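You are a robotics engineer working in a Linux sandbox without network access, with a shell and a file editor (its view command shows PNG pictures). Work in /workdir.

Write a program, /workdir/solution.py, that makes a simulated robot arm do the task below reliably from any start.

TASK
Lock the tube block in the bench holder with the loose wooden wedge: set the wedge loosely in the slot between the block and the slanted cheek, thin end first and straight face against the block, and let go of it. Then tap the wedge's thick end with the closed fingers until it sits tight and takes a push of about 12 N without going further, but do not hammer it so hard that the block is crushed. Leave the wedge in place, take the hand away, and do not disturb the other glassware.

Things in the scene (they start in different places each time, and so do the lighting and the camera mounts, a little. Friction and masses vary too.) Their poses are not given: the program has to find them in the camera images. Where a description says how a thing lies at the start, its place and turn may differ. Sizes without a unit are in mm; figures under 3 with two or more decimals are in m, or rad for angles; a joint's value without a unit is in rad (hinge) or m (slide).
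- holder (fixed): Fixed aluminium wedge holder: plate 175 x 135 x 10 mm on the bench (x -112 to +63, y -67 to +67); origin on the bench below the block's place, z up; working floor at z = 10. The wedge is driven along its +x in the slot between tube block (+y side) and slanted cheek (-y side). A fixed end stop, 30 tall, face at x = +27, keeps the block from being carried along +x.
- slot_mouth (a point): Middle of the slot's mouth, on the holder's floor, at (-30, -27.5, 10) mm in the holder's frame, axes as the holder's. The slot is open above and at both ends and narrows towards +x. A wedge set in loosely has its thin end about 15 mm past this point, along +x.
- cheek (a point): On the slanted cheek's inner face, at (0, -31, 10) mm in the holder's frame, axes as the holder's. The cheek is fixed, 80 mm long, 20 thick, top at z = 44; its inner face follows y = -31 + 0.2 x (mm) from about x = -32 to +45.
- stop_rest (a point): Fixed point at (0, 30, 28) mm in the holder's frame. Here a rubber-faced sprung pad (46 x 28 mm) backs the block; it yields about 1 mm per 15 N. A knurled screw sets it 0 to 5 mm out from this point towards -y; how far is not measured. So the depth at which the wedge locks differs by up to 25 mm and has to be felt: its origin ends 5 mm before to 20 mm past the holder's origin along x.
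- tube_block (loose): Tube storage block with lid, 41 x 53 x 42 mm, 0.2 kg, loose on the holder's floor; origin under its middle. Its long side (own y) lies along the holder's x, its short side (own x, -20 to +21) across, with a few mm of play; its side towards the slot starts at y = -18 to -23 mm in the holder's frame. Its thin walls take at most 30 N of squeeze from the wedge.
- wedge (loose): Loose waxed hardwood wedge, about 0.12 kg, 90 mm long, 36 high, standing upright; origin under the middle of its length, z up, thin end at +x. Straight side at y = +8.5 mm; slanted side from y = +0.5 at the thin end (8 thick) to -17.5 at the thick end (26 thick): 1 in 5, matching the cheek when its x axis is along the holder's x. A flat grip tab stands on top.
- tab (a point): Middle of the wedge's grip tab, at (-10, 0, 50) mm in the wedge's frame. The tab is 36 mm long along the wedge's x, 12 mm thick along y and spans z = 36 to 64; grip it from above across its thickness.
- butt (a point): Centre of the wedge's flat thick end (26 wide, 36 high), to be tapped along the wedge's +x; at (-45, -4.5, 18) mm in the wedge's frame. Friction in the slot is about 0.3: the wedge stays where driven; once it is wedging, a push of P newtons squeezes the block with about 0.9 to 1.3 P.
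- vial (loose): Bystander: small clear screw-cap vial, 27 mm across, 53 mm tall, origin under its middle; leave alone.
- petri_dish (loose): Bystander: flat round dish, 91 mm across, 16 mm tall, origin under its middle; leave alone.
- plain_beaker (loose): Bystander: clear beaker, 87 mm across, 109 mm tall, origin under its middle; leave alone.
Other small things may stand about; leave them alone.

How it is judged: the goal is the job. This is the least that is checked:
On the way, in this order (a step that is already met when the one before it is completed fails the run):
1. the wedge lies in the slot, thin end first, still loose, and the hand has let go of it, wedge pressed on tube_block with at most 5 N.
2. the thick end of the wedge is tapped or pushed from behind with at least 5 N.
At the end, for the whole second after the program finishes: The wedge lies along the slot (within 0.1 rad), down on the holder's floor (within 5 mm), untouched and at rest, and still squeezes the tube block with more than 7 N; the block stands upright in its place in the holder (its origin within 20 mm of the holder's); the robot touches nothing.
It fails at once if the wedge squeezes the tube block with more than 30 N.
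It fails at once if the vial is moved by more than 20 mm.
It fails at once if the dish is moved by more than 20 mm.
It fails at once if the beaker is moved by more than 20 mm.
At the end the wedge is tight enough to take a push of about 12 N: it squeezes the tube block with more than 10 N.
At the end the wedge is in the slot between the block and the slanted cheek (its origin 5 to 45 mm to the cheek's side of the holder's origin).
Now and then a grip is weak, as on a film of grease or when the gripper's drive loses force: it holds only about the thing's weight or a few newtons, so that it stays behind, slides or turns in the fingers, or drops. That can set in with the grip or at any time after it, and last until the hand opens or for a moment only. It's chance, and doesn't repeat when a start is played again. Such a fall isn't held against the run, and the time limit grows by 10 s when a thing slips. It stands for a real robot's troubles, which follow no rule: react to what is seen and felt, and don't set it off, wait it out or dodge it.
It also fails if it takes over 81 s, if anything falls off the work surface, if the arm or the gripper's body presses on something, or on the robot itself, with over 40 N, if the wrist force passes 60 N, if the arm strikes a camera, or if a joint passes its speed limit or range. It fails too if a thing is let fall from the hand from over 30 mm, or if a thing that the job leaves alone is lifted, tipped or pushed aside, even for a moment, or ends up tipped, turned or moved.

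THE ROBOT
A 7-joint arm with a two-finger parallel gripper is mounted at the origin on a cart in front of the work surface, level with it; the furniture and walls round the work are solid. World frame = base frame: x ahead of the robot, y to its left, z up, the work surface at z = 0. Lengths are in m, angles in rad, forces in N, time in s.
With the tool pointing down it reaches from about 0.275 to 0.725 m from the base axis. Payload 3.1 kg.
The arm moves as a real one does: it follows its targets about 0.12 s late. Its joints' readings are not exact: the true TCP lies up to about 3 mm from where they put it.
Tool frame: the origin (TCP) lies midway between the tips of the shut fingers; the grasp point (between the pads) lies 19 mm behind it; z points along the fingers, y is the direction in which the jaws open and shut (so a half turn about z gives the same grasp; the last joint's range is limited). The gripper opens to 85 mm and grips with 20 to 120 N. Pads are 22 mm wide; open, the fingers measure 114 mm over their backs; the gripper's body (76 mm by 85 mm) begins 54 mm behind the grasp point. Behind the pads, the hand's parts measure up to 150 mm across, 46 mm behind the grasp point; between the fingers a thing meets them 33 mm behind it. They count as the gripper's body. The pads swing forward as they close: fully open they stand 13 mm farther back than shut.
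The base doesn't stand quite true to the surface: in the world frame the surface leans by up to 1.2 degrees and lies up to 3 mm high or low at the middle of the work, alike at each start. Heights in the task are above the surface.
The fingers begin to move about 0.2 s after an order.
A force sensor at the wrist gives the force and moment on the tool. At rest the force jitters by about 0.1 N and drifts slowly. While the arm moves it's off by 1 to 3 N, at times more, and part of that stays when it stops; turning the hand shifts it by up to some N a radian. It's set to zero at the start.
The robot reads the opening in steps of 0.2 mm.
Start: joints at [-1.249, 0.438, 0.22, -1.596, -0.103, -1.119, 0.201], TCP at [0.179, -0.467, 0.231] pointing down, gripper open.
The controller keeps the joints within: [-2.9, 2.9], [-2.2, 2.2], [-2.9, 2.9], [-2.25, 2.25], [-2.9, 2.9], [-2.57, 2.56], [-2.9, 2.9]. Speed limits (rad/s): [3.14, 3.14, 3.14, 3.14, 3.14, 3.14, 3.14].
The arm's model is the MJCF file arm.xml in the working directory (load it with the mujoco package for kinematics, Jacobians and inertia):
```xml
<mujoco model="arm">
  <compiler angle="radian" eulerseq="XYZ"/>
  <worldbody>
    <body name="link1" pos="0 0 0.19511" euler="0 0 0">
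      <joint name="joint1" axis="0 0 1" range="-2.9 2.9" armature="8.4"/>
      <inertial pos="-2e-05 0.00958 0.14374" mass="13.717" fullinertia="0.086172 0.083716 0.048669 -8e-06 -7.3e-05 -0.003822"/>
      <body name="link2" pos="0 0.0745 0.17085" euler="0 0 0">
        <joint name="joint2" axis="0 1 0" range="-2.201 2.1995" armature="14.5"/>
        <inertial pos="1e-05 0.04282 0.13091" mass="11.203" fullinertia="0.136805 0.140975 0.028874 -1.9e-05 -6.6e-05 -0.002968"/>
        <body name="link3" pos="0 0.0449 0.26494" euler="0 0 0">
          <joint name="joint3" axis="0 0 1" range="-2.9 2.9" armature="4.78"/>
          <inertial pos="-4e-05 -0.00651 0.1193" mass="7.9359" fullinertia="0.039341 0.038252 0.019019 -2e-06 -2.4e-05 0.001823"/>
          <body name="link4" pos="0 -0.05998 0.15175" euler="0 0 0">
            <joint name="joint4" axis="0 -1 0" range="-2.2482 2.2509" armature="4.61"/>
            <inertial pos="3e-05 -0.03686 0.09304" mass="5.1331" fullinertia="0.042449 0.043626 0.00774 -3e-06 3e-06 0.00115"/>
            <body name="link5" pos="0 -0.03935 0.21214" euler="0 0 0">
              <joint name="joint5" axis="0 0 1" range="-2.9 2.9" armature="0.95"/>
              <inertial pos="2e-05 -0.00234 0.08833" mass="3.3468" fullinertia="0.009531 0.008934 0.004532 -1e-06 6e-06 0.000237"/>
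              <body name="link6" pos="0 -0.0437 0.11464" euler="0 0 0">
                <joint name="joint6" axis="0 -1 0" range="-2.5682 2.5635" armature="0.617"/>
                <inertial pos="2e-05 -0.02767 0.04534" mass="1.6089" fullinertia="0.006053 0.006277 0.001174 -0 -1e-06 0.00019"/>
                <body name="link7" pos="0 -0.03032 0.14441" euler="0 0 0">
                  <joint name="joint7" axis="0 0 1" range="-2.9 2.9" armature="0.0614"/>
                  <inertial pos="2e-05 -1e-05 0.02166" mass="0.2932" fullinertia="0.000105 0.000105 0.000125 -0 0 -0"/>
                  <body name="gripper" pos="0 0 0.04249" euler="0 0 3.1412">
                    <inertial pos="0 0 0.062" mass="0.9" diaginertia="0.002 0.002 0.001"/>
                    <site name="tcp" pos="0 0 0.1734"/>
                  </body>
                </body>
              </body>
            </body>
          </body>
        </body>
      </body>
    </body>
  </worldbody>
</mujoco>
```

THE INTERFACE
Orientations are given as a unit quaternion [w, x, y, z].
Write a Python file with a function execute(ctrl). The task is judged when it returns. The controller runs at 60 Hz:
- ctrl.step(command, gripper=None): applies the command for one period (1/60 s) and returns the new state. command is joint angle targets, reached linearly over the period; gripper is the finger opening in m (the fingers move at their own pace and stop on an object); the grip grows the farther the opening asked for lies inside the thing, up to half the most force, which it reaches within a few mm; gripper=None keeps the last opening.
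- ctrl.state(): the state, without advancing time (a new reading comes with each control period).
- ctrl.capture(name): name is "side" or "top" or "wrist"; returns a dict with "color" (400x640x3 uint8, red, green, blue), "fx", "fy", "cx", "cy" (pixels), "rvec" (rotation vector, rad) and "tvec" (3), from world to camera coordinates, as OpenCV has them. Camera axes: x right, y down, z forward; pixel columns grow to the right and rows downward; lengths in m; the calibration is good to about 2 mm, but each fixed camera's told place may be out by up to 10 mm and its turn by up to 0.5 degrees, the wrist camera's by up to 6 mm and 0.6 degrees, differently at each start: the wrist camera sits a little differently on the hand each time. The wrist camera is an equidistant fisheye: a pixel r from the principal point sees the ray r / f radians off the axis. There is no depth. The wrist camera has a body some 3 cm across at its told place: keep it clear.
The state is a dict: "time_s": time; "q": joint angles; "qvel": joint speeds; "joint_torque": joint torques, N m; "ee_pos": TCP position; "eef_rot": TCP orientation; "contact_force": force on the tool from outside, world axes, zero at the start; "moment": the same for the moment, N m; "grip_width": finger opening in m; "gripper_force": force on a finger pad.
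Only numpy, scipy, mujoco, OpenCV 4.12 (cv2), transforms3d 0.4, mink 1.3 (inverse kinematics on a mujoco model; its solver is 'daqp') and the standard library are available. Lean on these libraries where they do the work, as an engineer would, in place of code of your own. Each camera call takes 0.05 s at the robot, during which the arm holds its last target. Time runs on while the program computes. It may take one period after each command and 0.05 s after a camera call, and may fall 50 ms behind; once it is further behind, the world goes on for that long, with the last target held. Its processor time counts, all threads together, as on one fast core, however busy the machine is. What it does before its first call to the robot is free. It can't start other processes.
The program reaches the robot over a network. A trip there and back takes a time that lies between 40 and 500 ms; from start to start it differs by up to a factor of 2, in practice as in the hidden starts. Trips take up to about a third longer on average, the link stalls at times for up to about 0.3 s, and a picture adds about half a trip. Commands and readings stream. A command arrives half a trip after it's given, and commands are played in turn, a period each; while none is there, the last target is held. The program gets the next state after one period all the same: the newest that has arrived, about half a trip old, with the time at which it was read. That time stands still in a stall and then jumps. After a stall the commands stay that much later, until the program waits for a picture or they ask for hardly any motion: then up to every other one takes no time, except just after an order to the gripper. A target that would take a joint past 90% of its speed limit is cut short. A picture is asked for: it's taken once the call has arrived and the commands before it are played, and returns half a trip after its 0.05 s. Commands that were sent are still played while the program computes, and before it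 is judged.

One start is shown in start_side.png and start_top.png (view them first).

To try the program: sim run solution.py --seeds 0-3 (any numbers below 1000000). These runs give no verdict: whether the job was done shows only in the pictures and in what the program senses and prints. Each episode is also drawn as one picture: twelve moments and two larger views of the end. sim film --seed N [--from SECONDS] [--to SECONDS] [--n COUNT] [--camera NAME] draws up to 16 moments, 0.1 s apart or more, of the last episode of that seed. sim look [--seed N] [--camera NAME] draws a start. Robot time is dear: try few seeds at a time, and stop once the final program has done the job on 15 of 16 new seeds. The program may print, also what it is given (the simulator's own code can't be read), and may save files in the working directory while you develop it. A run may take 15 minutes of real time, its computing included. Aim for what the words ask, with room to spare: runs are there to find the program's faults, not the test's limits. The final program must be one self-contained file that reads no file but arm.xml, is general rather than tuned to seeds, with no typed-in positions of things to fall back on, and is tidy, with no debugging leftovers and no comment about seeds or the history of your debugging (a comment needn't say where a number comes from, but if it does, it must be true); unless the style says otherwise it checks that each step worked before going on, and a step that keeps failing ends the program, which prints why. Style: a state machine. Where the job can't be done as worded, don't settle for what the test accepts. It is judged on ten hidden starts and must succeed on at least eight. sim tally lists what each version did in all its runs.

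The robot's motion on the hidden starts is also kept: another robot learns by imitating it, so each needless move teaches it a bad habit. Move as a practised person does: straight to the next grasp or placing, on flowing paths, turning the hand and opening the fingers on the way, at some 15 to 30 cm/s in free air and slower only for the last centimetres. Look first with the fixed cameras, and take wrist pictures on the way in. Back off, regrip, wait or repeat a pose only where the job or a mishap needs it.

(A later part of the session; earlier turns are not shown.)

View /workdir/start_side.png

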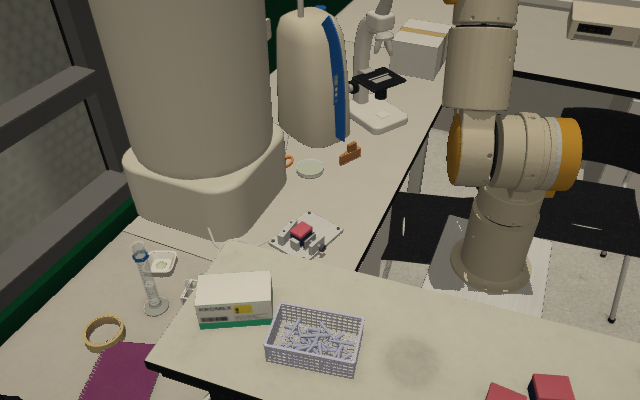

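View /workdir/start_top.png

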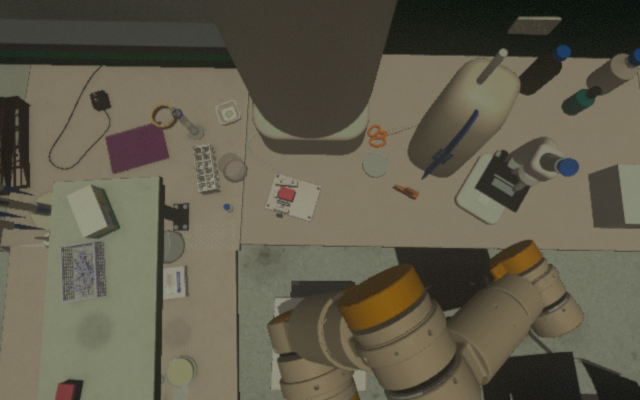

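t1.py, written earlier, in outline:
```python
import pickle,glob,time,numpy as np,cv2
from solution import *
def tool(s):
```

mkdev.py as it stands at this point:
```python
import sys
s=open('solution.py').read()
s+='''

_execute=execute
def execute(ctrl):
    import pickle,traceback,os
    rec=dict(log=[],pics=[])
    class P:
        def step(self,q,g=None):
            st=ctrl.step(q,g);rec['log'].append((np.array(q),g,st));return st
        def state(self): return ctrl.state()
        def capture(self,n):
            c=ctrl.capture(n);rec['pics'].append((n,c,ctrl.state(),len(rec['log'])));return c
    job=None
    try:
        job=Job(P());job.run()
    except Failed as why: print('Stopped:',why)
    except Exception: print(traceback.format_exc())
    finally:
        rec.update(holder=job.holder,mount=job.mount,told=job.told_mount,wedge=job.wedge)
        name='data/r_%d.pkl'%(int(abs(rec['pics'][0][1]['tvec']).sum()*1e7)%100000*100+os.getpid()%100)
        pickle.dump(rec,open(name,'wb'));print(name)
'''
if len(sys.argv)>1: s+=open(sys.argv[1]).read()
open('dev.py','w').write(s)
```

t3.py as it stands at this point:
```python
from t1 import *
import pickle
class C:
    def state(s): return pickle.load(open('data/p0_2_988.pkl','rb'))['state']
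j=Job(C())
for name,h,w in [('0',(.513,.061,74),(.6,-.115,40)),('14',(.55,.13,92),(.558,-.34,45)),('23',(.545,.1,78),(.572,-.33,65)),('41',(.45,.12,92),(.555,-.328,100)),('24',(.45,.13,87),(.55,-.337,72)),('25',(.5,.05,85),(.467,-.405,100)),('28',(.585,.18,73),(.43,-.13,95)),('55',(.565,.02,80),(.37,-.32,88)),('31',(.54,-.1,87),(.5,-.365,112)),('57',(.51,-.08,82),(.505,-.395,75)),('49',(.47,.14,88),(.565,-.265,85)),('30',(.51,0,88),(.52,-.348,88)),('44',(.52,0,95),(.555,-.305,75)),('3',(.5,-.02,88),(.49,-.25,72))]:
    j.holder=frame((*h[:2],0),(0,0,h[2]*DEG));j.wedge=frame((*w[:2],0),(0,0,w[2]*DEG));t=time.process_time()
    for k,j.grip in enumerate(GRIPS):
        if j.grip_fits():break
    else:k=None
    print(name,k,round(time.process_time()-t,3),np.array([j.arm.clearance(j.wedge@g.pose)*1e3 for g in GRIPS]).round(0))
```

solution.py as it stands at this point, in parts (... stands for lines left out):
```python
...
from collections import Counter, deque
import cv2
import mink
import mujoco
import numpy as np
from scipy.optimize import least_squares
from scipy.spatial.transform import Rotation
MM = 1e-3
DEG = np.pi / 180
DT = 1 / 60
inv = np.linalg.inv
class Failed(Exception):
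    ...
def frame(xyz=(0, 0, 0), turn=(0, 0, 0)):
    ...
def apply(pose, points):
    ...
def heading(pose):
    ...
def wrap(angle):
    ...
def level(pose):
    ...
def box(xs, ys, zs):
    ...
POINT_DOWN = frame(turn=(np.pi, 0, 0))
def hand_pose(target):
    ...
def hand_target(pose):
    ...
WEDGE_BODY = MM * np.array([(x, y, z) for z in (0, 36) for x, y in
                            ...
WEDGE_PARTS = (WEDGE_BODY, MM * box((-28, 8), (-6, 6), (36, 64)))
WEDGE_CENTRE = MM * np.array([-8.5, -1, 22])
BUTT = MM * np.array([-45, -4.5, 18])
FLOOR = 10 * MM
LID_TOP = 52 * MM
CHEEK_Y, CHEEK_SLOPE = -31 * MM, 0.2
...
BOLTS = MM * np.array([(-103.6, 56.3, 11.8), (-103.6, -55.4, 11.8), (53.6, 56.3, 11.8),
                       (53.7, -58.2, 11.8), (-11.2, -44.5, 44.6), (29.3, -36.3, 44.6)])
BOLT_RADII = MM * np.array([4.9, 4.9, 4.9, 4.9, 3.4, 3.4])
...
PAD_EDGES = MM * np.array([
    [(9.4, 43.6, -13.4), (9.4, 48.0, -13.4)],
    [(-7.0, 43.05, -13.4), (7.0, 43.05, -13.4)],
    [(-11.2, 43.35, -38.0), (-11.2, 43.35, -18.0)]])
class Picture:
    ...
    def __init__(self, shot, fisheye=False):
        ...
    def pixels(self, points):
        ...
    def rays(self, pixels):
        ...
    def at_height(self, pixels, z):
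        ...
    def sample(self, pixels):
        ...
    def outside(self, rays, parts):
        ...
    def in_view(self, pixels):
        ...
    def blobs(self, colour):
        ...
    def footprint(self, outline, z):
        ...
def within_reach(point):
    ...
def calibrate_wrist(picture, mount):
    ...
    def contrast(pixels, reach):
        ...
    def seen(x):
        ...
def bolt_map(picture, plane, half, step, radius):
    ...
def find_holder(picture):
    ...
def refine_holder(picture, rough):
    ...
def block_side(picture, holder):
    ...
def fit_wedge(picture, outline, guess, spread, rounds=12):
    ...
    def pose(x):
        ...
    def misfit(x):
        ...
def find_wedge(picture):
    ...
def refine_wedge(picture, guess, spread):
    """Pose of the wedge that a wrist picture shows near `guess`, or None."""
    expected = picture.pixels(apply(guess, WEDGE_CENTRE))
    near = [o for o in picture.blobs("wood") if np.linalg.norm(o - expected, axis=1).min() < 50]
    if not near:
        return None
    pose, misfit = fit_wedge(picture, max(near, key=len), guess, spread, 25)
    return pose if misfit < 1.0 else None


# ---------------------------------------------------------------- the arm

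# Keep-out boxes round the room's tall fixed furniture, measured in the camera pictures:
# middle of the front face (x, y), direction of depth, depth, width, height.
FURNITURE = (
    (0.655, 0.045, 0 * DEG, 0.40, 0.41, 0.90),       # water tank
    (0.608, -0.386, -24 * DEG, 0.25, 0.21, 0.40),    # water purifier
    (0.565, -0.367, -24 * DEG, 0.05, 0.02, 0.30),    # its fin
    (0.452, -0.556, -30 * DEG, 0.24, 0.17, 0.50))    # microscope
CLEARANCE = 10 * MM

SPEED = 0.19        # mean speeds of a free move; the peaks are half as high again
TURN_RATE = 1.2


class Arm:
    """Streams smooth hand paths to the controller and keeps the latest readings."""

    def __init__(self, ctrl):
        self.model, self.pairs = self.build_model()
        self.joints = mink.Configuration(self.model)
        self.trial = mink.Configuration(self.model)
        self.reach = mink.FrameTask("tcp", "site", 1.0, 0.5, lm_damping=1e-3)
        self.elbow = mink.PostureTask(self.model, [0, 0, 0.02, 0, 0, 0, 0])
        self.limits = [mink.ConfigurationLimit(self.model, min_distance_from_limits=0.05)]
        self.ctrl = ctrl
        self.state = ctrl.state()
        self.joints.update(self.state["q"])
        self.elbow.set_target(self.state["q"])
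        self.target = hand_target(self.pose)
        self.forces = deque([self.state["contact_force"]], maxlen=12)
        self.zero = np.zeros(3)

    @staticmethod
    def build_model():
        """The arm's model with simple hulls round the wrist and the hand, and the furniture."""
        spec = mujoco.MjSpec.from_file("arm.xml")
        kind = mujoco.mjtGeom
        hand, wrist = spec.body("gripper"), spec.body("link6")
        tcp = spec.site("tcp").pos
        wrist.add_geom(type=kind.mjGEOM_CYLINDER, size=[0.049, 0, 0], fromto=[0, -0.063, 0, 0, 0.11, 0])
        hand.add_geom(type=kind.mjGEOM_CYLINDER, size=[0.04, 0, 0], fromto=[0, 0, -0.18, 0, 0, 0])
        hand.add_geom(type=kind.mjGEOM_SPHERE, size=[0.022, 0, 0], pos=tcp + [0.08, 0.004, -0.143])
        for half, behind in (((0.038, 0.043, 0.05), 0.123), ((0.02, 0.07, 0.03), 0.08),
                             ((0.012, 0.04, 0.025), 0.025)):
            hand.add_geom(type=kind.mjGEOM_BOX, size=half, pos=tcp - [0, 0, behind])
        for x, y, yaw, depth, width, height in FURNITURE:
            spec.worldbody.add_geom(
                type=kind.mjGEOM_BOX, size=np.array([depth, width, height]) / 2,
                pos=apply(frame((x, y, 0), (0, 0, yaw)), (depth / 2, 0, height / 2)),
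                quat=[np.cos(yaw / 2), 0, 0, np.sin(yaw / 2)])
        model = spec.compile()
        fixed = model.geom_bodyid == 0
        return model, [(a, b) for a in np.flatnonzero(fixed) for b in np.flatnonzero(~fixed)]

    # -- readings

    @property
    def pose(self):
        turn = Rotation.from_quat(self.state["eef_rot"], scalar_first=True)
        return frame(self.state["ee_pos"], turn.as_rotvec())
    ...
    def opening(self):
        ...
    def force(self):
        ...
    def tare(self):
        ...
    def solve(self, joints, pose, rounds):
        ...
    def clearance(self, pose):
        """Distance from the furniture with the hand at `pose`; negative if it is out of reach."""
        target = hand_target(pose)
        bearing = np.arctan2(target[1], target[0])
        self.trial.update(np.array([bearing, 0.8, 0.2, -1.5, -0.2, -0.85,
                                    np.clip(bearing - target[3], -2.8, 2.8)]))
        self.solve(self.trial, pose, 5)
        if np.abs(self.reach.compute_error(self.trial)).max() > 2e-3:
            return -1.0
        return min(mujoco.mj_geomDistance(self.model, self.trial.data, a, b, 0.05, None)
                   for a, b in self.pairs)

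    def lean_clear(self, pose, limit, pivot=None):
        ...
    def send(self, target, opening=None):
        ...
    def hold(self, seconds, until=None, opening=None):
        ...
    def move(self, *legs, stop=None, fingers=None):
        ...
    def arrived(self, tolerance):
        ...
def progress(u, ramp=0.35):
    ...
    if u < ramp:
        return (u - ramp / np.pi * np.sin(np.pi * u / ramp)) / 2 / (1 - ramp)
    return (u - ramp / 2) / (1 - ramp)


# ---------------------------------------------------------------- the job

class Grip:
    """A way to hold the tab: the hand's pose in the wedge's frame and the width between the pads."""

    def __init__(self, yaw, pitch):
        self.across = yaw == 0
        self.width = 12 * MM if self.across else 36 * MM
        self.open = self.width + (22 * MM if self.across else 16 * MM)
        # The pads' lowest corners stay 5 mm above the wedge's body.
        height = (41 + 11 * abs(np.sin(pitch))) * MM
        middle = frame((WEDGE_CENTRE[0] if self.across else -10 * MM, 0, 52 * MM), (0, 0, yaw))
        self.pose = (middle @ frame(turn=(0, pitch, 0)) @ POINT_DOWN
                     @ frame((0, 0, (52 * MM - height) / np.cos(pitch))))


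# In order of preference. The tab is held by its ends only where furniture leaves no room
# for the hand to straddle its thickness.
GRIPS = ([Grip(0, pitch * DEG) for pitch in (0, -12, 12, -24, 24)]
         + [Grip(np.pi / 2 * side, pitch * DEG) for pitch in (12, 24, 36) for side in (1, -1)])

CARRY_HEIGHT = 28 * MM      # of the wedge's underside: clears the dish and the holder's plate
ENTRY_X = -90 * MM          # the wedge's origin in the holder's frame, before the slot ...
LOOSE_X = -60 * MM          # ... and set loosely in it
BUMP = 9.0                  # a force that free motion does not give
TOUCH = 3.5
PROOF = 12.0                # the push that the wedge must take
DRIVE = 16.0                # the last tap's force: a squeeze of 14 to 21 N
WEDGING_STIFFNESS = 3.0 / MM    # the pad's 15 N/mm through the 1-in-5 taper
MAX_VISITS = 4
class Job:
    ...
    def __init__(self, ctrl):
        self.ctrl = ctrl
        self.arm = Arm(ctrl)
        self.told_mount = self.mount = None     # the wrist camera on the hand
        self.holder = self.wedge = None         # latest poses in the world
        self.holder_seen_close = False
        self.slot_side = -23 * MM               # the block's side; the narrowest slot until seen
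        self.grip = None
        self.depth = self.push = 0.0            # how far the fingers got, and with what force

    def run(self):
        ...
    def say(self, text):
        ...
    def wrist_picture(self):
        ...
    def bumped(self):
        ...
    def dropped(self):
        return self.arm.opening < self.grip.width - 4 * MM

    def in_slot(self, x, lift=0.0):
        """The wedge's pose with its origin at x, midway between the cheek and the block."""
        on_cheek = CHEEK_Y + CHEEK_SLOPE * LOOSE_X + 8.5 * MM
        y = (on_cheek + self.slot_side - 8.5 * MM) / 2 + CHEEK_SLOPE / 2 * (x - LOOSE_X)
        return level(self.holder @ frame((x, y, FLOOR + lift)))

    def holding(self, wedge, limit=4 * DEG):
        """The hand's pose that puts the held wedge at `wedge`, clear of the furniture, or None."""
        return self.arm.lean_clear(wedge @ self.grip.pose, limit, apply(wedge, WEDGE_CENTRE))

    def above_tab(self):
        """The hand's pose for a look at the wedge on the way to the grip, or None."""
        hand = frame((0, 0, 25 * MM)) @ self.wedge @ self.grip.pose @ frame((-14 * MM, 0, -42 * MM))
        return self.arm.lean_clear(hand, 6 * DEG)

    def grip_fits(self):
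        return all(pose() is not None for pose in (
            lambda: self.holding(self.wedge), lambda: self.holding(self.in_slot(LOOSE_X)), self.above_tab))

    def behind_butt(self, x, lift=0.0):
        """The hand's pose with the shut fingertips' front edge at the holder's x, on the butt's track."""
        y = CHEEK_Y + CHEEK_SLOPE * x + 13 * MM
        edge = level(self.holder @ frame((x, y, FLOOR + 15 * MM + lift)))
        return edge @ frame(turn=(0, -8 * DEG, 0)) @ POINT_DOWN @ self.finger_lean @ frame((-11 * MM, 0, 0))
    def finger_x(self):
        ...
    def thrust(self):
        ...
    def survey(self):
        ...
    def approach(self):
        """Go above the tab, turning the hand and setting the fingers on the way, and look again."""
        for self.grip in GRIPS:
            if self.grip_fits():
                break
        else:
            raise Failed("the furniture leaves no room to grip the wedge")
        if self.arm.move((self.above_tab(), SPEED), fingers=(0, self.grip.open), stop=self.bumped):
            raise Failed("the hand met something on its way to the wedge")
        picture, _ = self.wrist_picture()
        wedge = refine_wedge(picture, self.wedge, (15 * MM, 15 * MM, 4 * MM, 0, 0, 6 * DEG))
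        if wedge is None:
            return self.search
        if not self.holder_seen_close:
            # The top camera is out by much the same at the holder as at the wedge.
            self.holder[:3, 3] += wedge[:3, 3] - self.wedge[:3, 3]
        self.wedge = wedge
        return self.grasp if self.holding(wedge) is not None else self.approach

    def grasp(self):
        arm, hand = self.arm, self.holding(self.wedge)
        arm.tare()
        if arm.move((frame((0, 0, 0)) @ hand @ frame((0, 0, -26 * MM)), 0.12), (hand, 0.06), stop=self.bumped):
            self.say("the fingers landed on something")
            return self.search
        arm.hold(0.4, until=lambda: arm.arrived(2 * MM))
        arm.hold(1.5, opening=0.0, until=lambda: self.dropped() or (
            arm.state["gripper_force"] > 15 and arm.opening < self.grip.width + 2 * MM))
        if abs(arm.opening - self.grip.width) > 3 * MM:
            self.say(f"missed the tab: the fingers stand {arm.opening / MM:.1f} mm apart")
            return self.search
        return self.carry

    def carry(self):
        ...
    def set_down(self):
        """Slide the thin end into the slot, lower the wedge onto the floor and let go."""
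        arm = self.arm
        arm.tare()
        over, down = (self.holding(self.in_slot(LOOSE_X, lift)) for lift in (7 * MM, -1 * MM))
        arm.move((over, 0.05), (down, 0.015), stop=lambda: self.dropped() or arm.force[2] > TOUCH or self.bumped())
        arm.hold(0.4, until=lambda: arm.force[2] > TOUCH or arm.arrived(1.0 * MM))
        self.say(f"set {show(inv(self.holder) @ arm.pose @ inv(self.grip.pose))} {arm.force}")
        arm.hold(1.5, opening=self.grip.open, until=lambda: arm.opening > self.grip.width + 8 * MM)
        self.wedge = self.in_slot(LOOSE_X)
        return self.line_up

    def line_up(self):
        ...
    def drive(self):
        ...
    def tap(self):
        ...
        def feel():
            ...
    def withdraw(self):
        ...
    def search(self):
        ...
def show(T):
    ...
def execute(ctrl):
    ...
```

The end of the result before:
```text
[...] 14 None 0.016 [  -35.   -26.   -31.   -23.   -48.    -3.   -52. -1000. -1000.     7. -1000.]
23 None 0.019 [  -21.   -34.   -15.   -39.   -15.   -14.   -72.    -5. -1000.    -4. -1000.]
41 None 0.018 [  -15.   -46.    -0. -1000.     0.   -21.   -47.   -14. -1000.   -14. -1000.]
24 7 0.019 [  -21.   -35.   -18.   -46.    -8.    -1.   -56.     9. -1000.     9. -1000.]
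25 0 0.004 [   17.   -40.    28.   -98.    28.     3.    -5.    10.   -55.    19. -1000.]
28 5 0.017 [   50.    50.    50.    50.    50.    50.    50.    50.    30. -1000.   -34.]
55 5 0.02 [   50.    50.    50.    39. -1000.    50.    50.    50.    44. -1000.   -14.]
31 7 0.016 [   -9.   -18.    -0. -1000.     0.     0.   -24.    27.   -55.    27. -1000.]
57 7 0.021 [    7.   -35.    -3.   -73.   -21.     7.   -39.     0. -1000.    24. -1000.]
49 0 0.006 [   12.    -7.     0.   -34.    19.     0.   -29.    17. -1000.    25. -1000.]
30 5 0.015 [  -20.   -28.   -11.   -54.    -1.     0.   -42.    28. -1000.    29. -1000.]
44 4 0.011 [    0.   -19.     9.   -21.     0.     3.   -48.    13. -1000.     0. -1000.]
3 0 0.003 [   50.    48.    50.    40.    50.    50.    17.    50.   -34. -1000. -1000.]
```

```bash
cd /workdir; python - <<'E'
s=open('solution.py').read()
a=s.index('    @staticmethod\n    def build_model');b=s.index('    # -- readings')
s=s[:a]+s[b:]
s=s.replace("self.model, self.pairs = self.build_model()",'self.model = mujoco.MjModel.from_xml_path("arm.xml")')
s=s.replace('''        return min(mujoco.mj_geomDistance(self.model, self.trial.data, a, b, 0.05, None)
                   for a, b in self.pairs)
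''','''        wrist = self.trial.get_transform_frame_to_world("link6", "body").as_matrix()
        points = np.vstack([apply(pose, HAND_HULL), apply(wrist, WRIST_HULL)])
        gaps = []
        for x, y, yaw, depth, width, height in FURNITURE:
            local = apply(inv(frame((x, y, 0), (0, 0, yaw))), points) - (depth / 2, 0, 0)
            beyond = np.abs(local) - (depth / 2, width / 2, height)
            gaps.append(np.linalg.norm(np.maximum(beyond, 0), axis=1) + np.minimum(beyond.max(1), 0))
        return np.min(gaps)
''')
s=s.replace('''CLEARANCE = 10 * MM
''','''CLEARANCE = 8 * MM


def tube(radius, start, end):
    """Points over a cylinder about the z axis."""
    return np.array([(radius * np.cos(a), radius * np.sin(a), z)
                     for a in np.arange(0, 360, 20) * DEG for z in np.linspace(start, end, 8)])


# Points over the fingers, their linkage, the gripper's body, the camera and the last link,
# in the tool frame, and over the wrist's housing in the frame of link 6.
HAND_HULL = MM * np.vstack([
    box((-12, 12), np.linspace(-40, 40, 7), (0, -25)),
    box((-18, 0, 18), np.linspace(-70, 70, 11), (-60, -85, -110)),
    box(np.linspace(-38, 38, 5), np.linspace(-43, 43, 5), (-73, -120, -170)),
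    box((60, 100), (-16, 4, 24), (-125, -163)),
    tube(40, -180, -350)])
WRIST_HULL = MM * tube(49, -63, 110)[:, [0, 2, 1]]
''')
s=s.replace("+ [Grip(np.pi / 2 * side, pitch * DEG) for pitch in (12, 24, 36) for side in (1, -1)])","+ [Grip(-np.pi / 2, pitch * DEG) for pitch in (-24, -36, -45)])")
s=s.replace("limit=4 * DEG","limit=4.5 * DEG")
open('solution.py','w').write(s)
E
python t3.py
```

```text
0 3 0.016 [  -31.   -10.   -53.    13.  -104.    12. -1000. -1000.]
14 7 0.023 [   -9.   -10.   -12.    -7.   -48. -1000. -1000.    10.]
23 None 0.036 [-14. -14. -15. -29. -15.  -8.  -4.  -2.]
41 4 0.014 [   -9.   -20.     5. -1000.    11.    -8.    -7. -1000.]
24 None 0.028 [ -9.  -9.  -7. -39.  -7.  -2.  10.  11.]
25 0 0.006 [ 17. -33.  28. -81.  28.  15.  24.  31.]
28 None 0.03 [  153.   121.   154.   100.   155.   179. -1000. -1000.]
55 3 0.034 [  125.   101.   127.    40. -1000.   150. -1000. -1000.]
31 4 0.023 [   -3.   -11.     5. -1000.    16.     9.    27.    27.]
57 0 0.004 [  7. -30.  -1. -56. -10.  19.  31.  37.]
49 0 0.005 [ 12.  -3.  17. -17.  20.  21.  32.  40.]
30 None 0.032 [   -9.    -8.    -4.   -52.     3.     3.    29. -1000.]
44 2 0.018 [  3.  -9.  10. -13.  12.  13.  14.  15.]
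3 0 0.006 [   64.    49.    74.    40.    65. -1000. -1000. -1000.]
```

```bash
cd /workdir; cat > t4.py <<'E'
from t1 import *
class C:
    def state(s): return pickle.load(open('data/p0_2_988.pkl','rb'))['state']
j=Job(C());a=j.arm
for P,ldir in (((.56,-.34,.045),-30),((.56,-.34,.045),-45),((.56,-.34,.045),-15),((.5,.05,.055),-5),((.5,.05,.055),-17),((.45,.12,.055),-15)):
  a.trial.update(np.array([np.arctan2(P[1],P[0]),.8,.2,-1.5,-.2,-.85,0]))
  for lean in range(0,49,4):
    T=frame(P,(0,0,ldir*DEG))@frame(turn=(0,-lean*DEG,0))@POINT_DOWN;a.solve(a.trial,T,20)
    if lean in(0,12,24,32,36,44): print(P,ldir,lean,a.trial.q)
E
python t4.py
```

```text
(0.56, -0.34, 0.045) -30 0 [-0.57  1.01  0.22 -1.12 -0.22 -1.04  0.19]
(0.56, -0.34, 0.045) -30 12 [-0.59  0.86  0.22 -1.51 -0.32 -0.6   0.31]
(0.56, -0.34, 0.045) -30 24 [-0.54  0.83  0.06 -1.84 -0.82 -0.08  0.83]
(0.56, -0.34, 0.045) -30 32 [-0.45  0.84  0.02 -1.71  0.5  -0.03 -0.43]
(0.56, -0.34, 0.045) -30 36 [-0.75  0.8   0.22 -1.74  1.49  0.09 -1.64]
(0.56, -0.34, 0.045) -30 44 [-0.6   0.84  0.22 -1.99  0.36  0.48 -0.39]
(0.56, -0.34, 0.045) -45 0 [-0.57  1.01  0.22 -1.12 -0.22 -1.04  0.45]
(0.56, -0.34, 0.045) -45 12 [-0.56  0.87  0.22 -1.52 -0.43 -0.61  0.68]
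(0.56, -0.34, 0.045) -45 24 [-0.66  0.8   0.22 -1.94 -1.58 -0.26  1.77]
(0.56, -0.34, 0.045) -45 32 [-0.76  0.82  0.22 -2.03 -2.4  -0.34  2.49]
(0.56, -0.34, 0.045) -45 36 [-0.77  0.84  0.22 -2.06 -2.59 -0.44  2.67]
(0.56, -0.34, 0.045) -45 44 [-0.78  0.9   0.22 -2.13 -2.79 -0.69  2.85]
(0.56, -0.34, 0.045) -15 0 [-0.57  1.01  0.22 -1.12 -0.22 -1.04 -0.08]
(0.56, -0.34, 0.045) -15 12 [-0.62  0.87  0.22 -1.47 -0.21 -0.62 -0.07]
(0.56, -0.34, 0.045) -15 24 [-0.67  0.8   0.22 -1.75 -0.21 -0.21 -0.09]
(0.56, -0.34, 0.045) -15 32 [-0.7   0.79  0.22 -1.9  -0.21  0.07 -0.11]
(0.56, -0.34, 0.045) -15 36 [-0.72  0.8   0.22 -1.96 -0.22  0.21 -0.12]
(0.56, -0.34, 0.045) -15 44 [-0.75  0.85  0.22 -2.08 -0.24  0.5  -0.15]
(0.5, 0.05, 0.055) -5 0 [ 0.05  0.7   0.22 -1.79 -0.23 -0.67  0.49]
(0.5, 0.05, 0.055) -5 12 [ 0.04  0.61  0.22 -2.17 -0.83 -0.25  1.09]
(0.5, 0.05, 0.055) -5 24 [ 0.4   0.7  -0.09 -2.01  0.61 -0.06 -0.2 ]
(0.5, 0.05, 0.055) -5 32 [ 0.1   0.63  0.22 -2.17  1.03  0.35 -0.75]
(0.5, 0.05, 0.055) -5 36 [ 0.26  0.67  0.12 -2.2   0.83  0.44 -0.46]
(0.5, 0.05, 0.055) -5 44 [ 0.53  1.07 -0.71 -2.2   2.74 -0.83 -2.28]
(0.5, 0.05, 0.055) -17 0 [ 0.05  0.7   0.22 -1.79 -0.23 -0.67  0.7 ]
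(0.5, 0.05, 0.055) -17 12 [ 0.07  0.62  0.22 -2.16 -0.88 -0.3   1.37]
(0.5, 0.05, 0.055) -17 24 [ 0.13  0.68 -0.1  -2.2  -2.51 -0.14  2.85]
(0.5, 0.05, 0.055) -17 32 [ 0.22  0.71 -0.11 -2.2  -2.43 -0.27  2.85]
(0.5, 0.05, 0.055) -17 36 [ 0.27  0.73 -0.11 -2.2  -2.38 -0.35  2.85]
(0.5, 0.05, 0.055) -17 44 [ 0.35  0.78 -0.08 -2.2  -2.28 -0.53  2.85]
(0.45, 0.12, 0.055) -15 0 [ 0.22  0.64  0.22 -1.93 -0.24 -0.59  0.85]
(0.45, 0.12, 0.055) -15 12 [ 0.39  0.62  0.06 -2.2  -0.8  -0.23  1.47]
(0.45, 0.12, 0.055) -15 24 [ 0.86  0.79 -0.26 -2.02  0.57 -0.13  0.38]
(0.45, 0.12, 0.055) -15 32 [ 0.36  0.63  0.22 -2.15  1.46  0.51 -0.79]
(0.45, 0.12, 0.055) -15 36 [ 0.44  0.67  0.22 -2.19  1.32  0.61 -0.56]
(0.45, 0.12, 0.055) -15 44 [ 0.75  0.82  0.02 -2.2   1.15  0.73 -0.17]
```

```bash
cd /workdir; python - <<'E'
s=open('solution.py').read()
s=s.replace('''    box((-12, 12), np.linspace(-40, 40, 7), (0, -25)),
    box((-18, 0, 18), np.linspace(-70, 70, 11), (-60, -85, -110)),
''','''    box((-11, 0, 11), np.linspace(-25, 25, 5), (0,)),
    box((-11, 0, 11), np.linspace(-32, 32, 5), (-20,)),
    box((-16, 0, 16), np.linspace(-51, 51, 9), (-44,)),
    box((-16, 0, 16), np.linspace(-68, 68, 11), (-92, -104)),
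''')
s=s.replace('''        self.solve(self.trial, pose, 5)
        if np.abs(self.reach.compute_error(self.trial)).max() > 2e-3:
            return -1.0
''','''        self.solve(self.trial, pose, 6)
        straight_wrist = abs(self.trial.q[5]) < 0.3     # singular
        if straight_wrist or np.abs(self.reach.compute_error(self.trial)).max() > 2e-3:
            return -1.0
''')
open('solution.py','w').write(s)
E
cat > t3.py <<'E'
from t1 import *
class C:
    def state(s): return pickle.load(open('data/p0_2_988.pkl','rb'))['state']
j=Job(C())
cases=[('0',(.513,.061,74),(.6,-.115,40)),('14',(.55,.13,92),(.558,-.34,45)),('23',(.545,.1,78),(.572,-.33,65)),('41',(.45,.12,92),(.555,-.328,100)),('24',(.45,.13,87),(.55,-.337,72)),('25',(.5,.05,85),(.467,-.405,100)),('28',(.585,.18,73),(.43,-.13,95)),('55',(.565,.02,80),(.37,-.32,88)),('31',(.54,-.1,87),(.5,-.365,112)),('57',(.51,-.08,82),(.505,-.395,75)),('49',(.47,.14,88),(.565,-.265,85)),('30',(.51,0,88),(.52,-.348,88)),('44',(.52,0,95),(.555,-.305,75)),('3',(.5,-.02,88),(.49,-.25,72))]
if __name__=='__main__':
 for name,h,w in cases:
    j.holder=frame((*h[:2],0),(0,0,h[2]*DEG));j.wedge=frame((*w[:2],0),(0,0,w[2]*DEG))
    print(name)
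    for p,g in zip((0,-12,12,-24,24),GRIPS):
        print('  ',p,np.array([j.arm.clearance(j.wedge@frame((0,0,.03),(-r*DEG,0,0))@frame((0,0,-.03))@g.pose)*1e3 for r in (0,4,8,12,16,20)]).round(0),'holder',np.array([j.arm.clearance(j.in_slot(LOOSE_X)@frame(turn=(-r*DEG,0,0))@g.pose)*1e3 for r in (0,4)]).round(0))
E
python t3.py
```

```text
0
   0 [-31. -24. -18. -12.  -6.   0.] holder [59. 68.]
   -12 [  -10.    -3.     4. -1000. -1000. -1000.] holder [64. 74.]
   12 [-53. -47. -40. -33. -26. -21.] holder [50. 64.]
   -24 [   13.    20.    28. -1000. -1000. -1000.] holder [63. 79.]
   24 [-104.  -90.  -75.  -61.  -50.  -44.] holder [32. 58.]
14
   0 [-10.  -9. -10. -10.  -9.  -7.] holder [ 1. 11.]
   -12 [   -9.   -10.    -8.    -8.    -9. -1000.] holder [ 0. 10.]
   12 [-10.  -9. -10. -10.  -7.  -4.] holder [ 2. 11.]
   -24 [-10.  -9.  -9. -10.  -8.  -4.] holder [-12.   8.]
   24 [-48. -22.  -9.  -9.  -7.  -5.] holder [ 2. 12.]
23
   0 [  -12.    -5.    -1.    -1.    -1. -1000.] holder [22. 31.]
   -12 [-12.  -9.  -6.  -6.  -6.  -5.] holder [26. 35.]
   12 [-13.  -6.  -6.  -6.  -6.   0.] holder [18. 28.]
   -24 [-29. -20.  -9.  -9.  -9.  -8.] holder [29. 39.]
   24 [-13.  -6.   1.   5.   5.   5.] holder [ 4. 24.]
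41
   0 [ -9. -10.  -8.  -9.  -7. -10.] holder [101. 111.]
   -12 [-20.  -9. -10.  -9.  -7.  -8.] holder [100. 110.]
   12 [    7.     3.    -0.     5. -1000. -1000.] holder [102. 111.]
   -24 [-1000.   -38.   -33.   -47.   -39.   -32.] holder [71. 90.]
   24 [   11.    11.    10. -1000. -1000. -1000.] holder [102. 112.]
24
   0 [   -9.   -10.    -9.    -9.   -10. -1000.] holder [107. 116.]
   -12 [-10.  -9. -10. -10. -10.  -5.] holder [108. 117.]
   12 [   -7.    -8.    -3.    -2.    -2. -1000.] holder [106. 115.]
   -24 [-39. -24.  -9.  -8.  -9.  -5.] holder [ 86. 105.]
   24 [   -1.    -1.    -2.     1.     4. -1000.] holder [105. 114.]
25
   0 [17. 29. 35. 35. 35. 35.] holder [59. 68.]
   -12 [-33. -20.  -9.   1.   4.   2.] holder [60. 70.]
   12 [   30.    37.    45.    49. -1000. -1000.] holder [57. 67.]
   -24 [-81. -68. -57. -51. -51. -48.] holder [39. 60.]
   24 [   30.    37. -1000. -1000. -1000. -1000.] holder [56. 65.]
28
   0 [  155.   162. -1000. -1000. -1000. -1000.] holder [-11.  -2.]
   -12 [121. 138. 155. 169. 183. 192.] holder [-6.  3.]
   12 [  157. -1000. -1000. -1000. -1000. -1000.] holder [-22.  -7.]
   -24 [100. 120. 139. 148. 157. 156.] holder [-1.  8.]
   24 [  158. -1000. -1000. -1000. -1000. -1000.] holder [-24. -13.]
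55
   0 [  127.   134.   142.   150.   158. -1000.] holder [-0.  9.]
   -12 [101. 117. 127. 131. 129. 134.] holder [ 3. 12.]
   12 [  132.   139. -1000. -1000. -1000. -1000.] holder [-4.  6.]
   -24 [40. 48. 53. 64. 78. 95.] holder [-4. 15.]
   24 [-1000. -1000. -1000. -1000. -1000.   171.] holder [-14.   2.]
31
   0 [-3.  0.  6. 11. 18. 25.] holder [17. 26.]
   -12 [-11.  -7. -22. -10.  -4.  -1.] holder [-0. 23.]
   12 [ 9. 14. 19. 22. 26. 30.] holder [16. 25.]
   -24 [-1000.   -54.   -72.   -66.   -59.   -53.] holder [17. 37.]
   24 [   19. -1000. -1000. -1000. -1000. -1000.] holder [15. 24.]
57
   0 [ 7. 13. 19. 25. 28. 32.] holder [52. 62.]
   -12 [-30.  -9.   9.  10.  19.  23.] holder [41. 64.]
   12 [    3.     4.     5.     8. -1000. -1000.] holder [50. 59.]
   -24 [-56. -41. -28. -17. -13.  -4.] holder [48. 66.]
   24 [   -9.   -10.    -4.     3. -1000. -1000.] holder [43. 56.]
49
   0 [12. 23. 30. 38. 46. 46.] holder [86. 95.]
   -12 [-3.  5. 14. 14. 22. 27.] holder [87. 96.]
   12 [   22.    29.    37.    44. -1000. -1000.] holder [85. 95.]
   -24 [-17. -10.  -7.  -3.   3.  10.] holder [69. 88.]
   24 [   20.    40.    45.    51. -1000. -1000.] holder [85. 93.]
30
   0 [-8. -9. -6. -2.  5. 13.] holder [46. 55.]
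   -12 [-9. -8. -5. -2.  5. 13.] holder [43. 56.]
   12 [   -5.    -1.     2.     5. -1000. -1000.] holder [45. 55.]
   -24 [-52. -45. -30. -20. -13.  -6.] holder [16. 37.]
   24 [    1.     3.     7. -1000. -1000. -1000.] holder [45. 53.]
44
   0 [    3.     1.     1.     3.     9. -1000.] holder [27. 36.]
   -12 [ -9. -10.  -6.  -1.   5.   4.] holder [19. 35.]
   12 [   13.    16.    15.    16.    19. -1000.] holder [29. 38.]
   -24 [-13. -14.  -9.  -8.  -8.  -6.] holder [-13.   7.]
   24 [   16.    23.    27.    27.    27. -1000.] holder [30. 40.]
3
   0 [   67.    72.    77.    83. -1000. -1000.] holder [56. 65.]
   -12 [53. 59. 66. 73. 80. 87.] holder [48. 66.]
   12 [   80.    85.    90.    94. -1000. -1000.] holder [55. 65.]
   -24 [43. 50. 58. 65. 72. 79.] holder [23. 43.]
   24 [   65.    87.    97.   100. -1000. -1000.] holder [55. 63.]
```

```bash
cd /workdir; cp solution.py probe2.py; cat >> probe2.py <<'E'

def execute(ctrl):
    arm=Arm(ctrl)
    def pose(p,dirn): return frame(p,(0,0,dirn+np.pi/2))@frame(turn=(-8*DEG,0,0))@POINT_DOWN
    K=np.array([0,-.075,-.065])
    def probe(tip,dirn,z,far):
        d=np.array([np.cos(dirn),np.sin(dirn),0]);T=pose((0,0,0),dirn)
        k=apply(T,K);k=k if k@d>0 else apply(T,K*[1,-1,1])
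        p0=np.array([*tip,z])-k
        if arm.move((pose(p0-.02*d,dirn),.17),(pose(p0,dirn),.04),stop=lambda:np.linalg.norm(arm.force)>8): print('early hit')
        arm.hold(.4);arm.tare();s=0
        while s<far and -arm.force@d<3:
            s=max(s,min(s+.013*DT,(arm.state['ee_pos']-p0)@d+.003));arm.send(hand_target(pose(p0+s*d,dirn)))
        print('start',np.round(tip,3),'stopped at',np.round(arm.state['ee_pos']+k,4),'travel',round((arm.state['ee_pos']-p0)@d*1e3,1),'F',arm.force.round(1),'M',np.round(arm.state['moment'],2),round(arm.state['time_s'],1))
        arm.move((pose(p0-.02*d,dirn),.1))
    a=-24*DEG;u=np.array([np.cos(a),np.sin(a)]);v=np.array([-u[1],u[0]]);tip=np.array([.565,-.367])-.012*u
    probe(tip,a,.13,.08)
    probe(tip+.06*v,a,.13,.085)
    probe(tip+.10*v,a,.13,.10)
    probe((.64,-.14),0,.14,.06)
    probe((.64,-.06),0,.145,.05)
    probe((.64,.04),0,.145,.05)
    probe((.64,.14),0,.145,.05)
E
sim run probe2.py --seeds 4
```

```text
seed 4: ran (50.45 s)
  peaks (forces smoothed over 0.04 s; joint_speed as a share of its limit): {'wrist_N': 13.97, 'joint_speed': 0.38}
  printed:
    start [ 0.554 -0.362] stopped at [ 0.6176 -0.3905  0.1297] travel 69.6 F [-3.   1.6  1. ] M [0.34 0.48 0.04] 10.4
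    start [ 0.578 -0.307] stopped at [ 0.6483 -0.3385  0.1297] travel 76.5 F [-3.3  1.9  1.3] M [0.36 0.49 0.05] 18.6
    start [ 0.595 -0.271] stopped at [ 0.6836 -0.3104  0.1299] travel 97.3 F [-0.1  0.7  0.1] M [0.2  0.07 0.12] 28.5
    start [ 0.64 -0.14] stopped at [ 0.6933 -0.1408  0.1397] travel 53.3 F [-3.2 -2.8  0.5] M [-0.37  0.52 -0.21] 35.5
    start [ 0.64 -0.06] stopped at [ 0.6651 -0.0603  0.1446] travel 25.1 F [-3.3  0.2  0.8] M [0.09 0.57 0.09] 40.2
    start [0.64 0.04] stopped at [0.6662 0.0404 0.1446] travel 26.2 F [-3.6  0.2  0.6] M [0.07 0.6  0.07] 44.3
    start [0.64 0.14] stopped at [0.6675 0.1399 0.1446] travel 27.5 F [-3.2  0.2  0.6] M [0.1  0.63 0.03] 48.5
seed 4 drawn, picture: /workdir/pics/film_11_4.png
1 run
```

```bash
cd /workdir; python - <<'E'
s=open('solution.py').read()
a=s.index("# Keep-out boxes");b=s.index("CLEARANCE = 8")
s=s[:a]+'''# Keep-out boxes round the room's tall fixed furniture, measured by camera and by touch:
# middle of the front face (x, y), direction of depth, depth, width, height, corner radius.
FURNITURE = (
    (0.661, 0.045, 0 * DEG, 0.40, 0.39, 0.90, 0.07),       # water tank
    (0.613, -0.388, -24 * DEG, 0.25, 0.21, 0.42, 0.06),    # water purifier
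    (0.452, -0.556, -30 * DEG, 0.24, 0.17, 0.50, 0.02))    # microscope
# The purifier's thin blue strip offers no resistance; it is avoided wherever a grip allows.
STRIP = (0.570, -0.369, -24 * DEG, 0.05, 0.012, 0.30, 0.0)
'''+s[b:]
s=s.replace('''        for x, y, yaw, depth, width, height in FURNITURE:
            local = apply(inv(frame((x, y, 0), (0, 0, yaw))), points) - (depth / 2, 0, 0)
            beyond = np.abs(local) - (depth / 2, width / 2, height)
            gaps.append(np.linalg.norm(np.maximum(beyond, 0), axis=1) + np.minimum(beyond.max(1), 0))
''','''        for x, y, yaw, depth, width, height, radius in self.keep_out:
            local = apply(inv(frame((x, y, 0), (0, 0, yaw))), points) - (depth / 2, 0, 0)
            beyond = np.abs(local) - (depth / 2, width / 2, height) + radius
            gaps.append(np.linalg.norm(np.maximum(beyond, 0), axis=1) + np.minimum(beyond.max(1), 0) - radius)
''')
s=s.replace("        self.ctrl = ctrl\n        self.state = ctrl.state()","        self.keep_out = FURNITURE\n        self.ctrl = ctrl\n        self.state = ctrl.state()")
a=s.index("class Grip:");b=s.index("CARRY_HEIGHT =")
s=s[:a]+'''def tab_grip(pitch):
    """The hand's pose in the wedge's frame, astride the tab over the centre of mass."""
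    height = (41 + 11 * abs(np.sin(pitch))) * MM    # keeps the pads 5 mm above the wedge's body
    return (frame((WEDGE_CENTRE[0], 0, 52 * MM), (0, pitch, 0)) @ POINT_DOWN
            @ frame((0, 0, (52 * MM - height) / np.cos(pitch))))


# Upright if there is room; otherwise pitched about the jaws' axis, which leaves the wedge level.
GRIPS = [tab_grip(pitch * DEG) for pitch in (0, -12, 12, -24, 24)]
TAB_WIDTH = 12 * MM
OPEN = 34 * MM
'''+s[b:]
s=s.replace("self.grip.pose","self.grip").replace("self.grip.width","TAB_WIDTH").replace("self.grip.open","OPEN")
s=s.replace('''    def grip_fits(self):
        return all(pose() is not None for pose in (
            lambda: self.holding(self.wedge), lambda: self.holding(self.in_slot(LOOSE_X)), self.above_tab))
''','''    def choose_grip(self):
        """Settle on the first grip that has room at the wedge and at the slot; return `above_tab`."""
        for self.arm.keep_out in ((*FURNITURE, STRIP), FURNITURE):
            for self.grip in GRIPS:
                if self.holding(self.wedge) is not None and self.holding(self.in_slot(LOOSE_X)) is not None:
                    above = self.above_tab()
                    if above is not None:
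                        self.arm.keep_out = FURNITURE
                        return above
        raise Failed("the furniture leaves no room to grip the wedge")
''')
s=s.replace('''        for self.grip in GRIPS:
            if self.grip_fits():
                break
        else:
            raise Failed("the furniture leaves no room to grip the wedge")
        if arm''','XX')
s=s.replace('''        for self.grip in GRIPS:
            if self.grip_fits():
                break
        else:
            raise Failed("the furniture leaves no room to grip the wedge")
        if self.arm.move((self.above_tab(), SPEED)''','''        if self.arm.move((self.choose_grip(), SPEED)''')
open('solution.py','w').write(s)
t=open('t3.py').read();t=t[:t.index("    print(name)")]+'''    t=time.process_time()
    try: j.choose_grip();k=[g is j.grip for g in GRIPS].index(True)
    except Failed: k=None
    t=time.process_time()-t;j.arm.keep_out=(*FURNITURE,STRIP)
    print(name,k,round(t,3),j.arm.clearance(j.wedge@j.grip))
''';open('t3.py','w').write(t)
E
python t3.py; python mkdev.py; sim run dev.py --seeds 3
```

```text
0 1 0.012 -0.003358074086210708
14 0 0.029 -0.005968970859391876
23 None 0.049 -0.007120662217873927
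41 4 0.026 0.016620229719076448
24 0 0.029 -0.00526885093348776
25 0 0.005 0.02473382030555094
28 1 0.017 0.12796363503533167
55 0 0.006 0.13334845579819596
31 2 0.023 0.016183853490715515
57 0 0.005 0.013755866113973617
49 0 0.005 0.034082266025250954
30 4 0.024 0.005885736280342712
44 2 0.015 0.01928476886614046
3 0 0.005 0.07369788743395785
seed 3: ran (5.45 s, 0.07 s of it while the program computed)
  peaks (forces smoothed over 0.04 s; joint_speed as a share of its limit): {'wrist_N': 19.26, 'joint_speed': 0.42}
  printed:
      0.0 s  survey
      0.3 s  approach
      2.5 s  grasp
      4.0 s  carry
      4.0 s  the wedge met something
      4.0 s  search
    Stopped: search
    data/r_4580065.pkl
seed 3 drawn, picture: /workdir/pics/film_12_3.png
1 run
```

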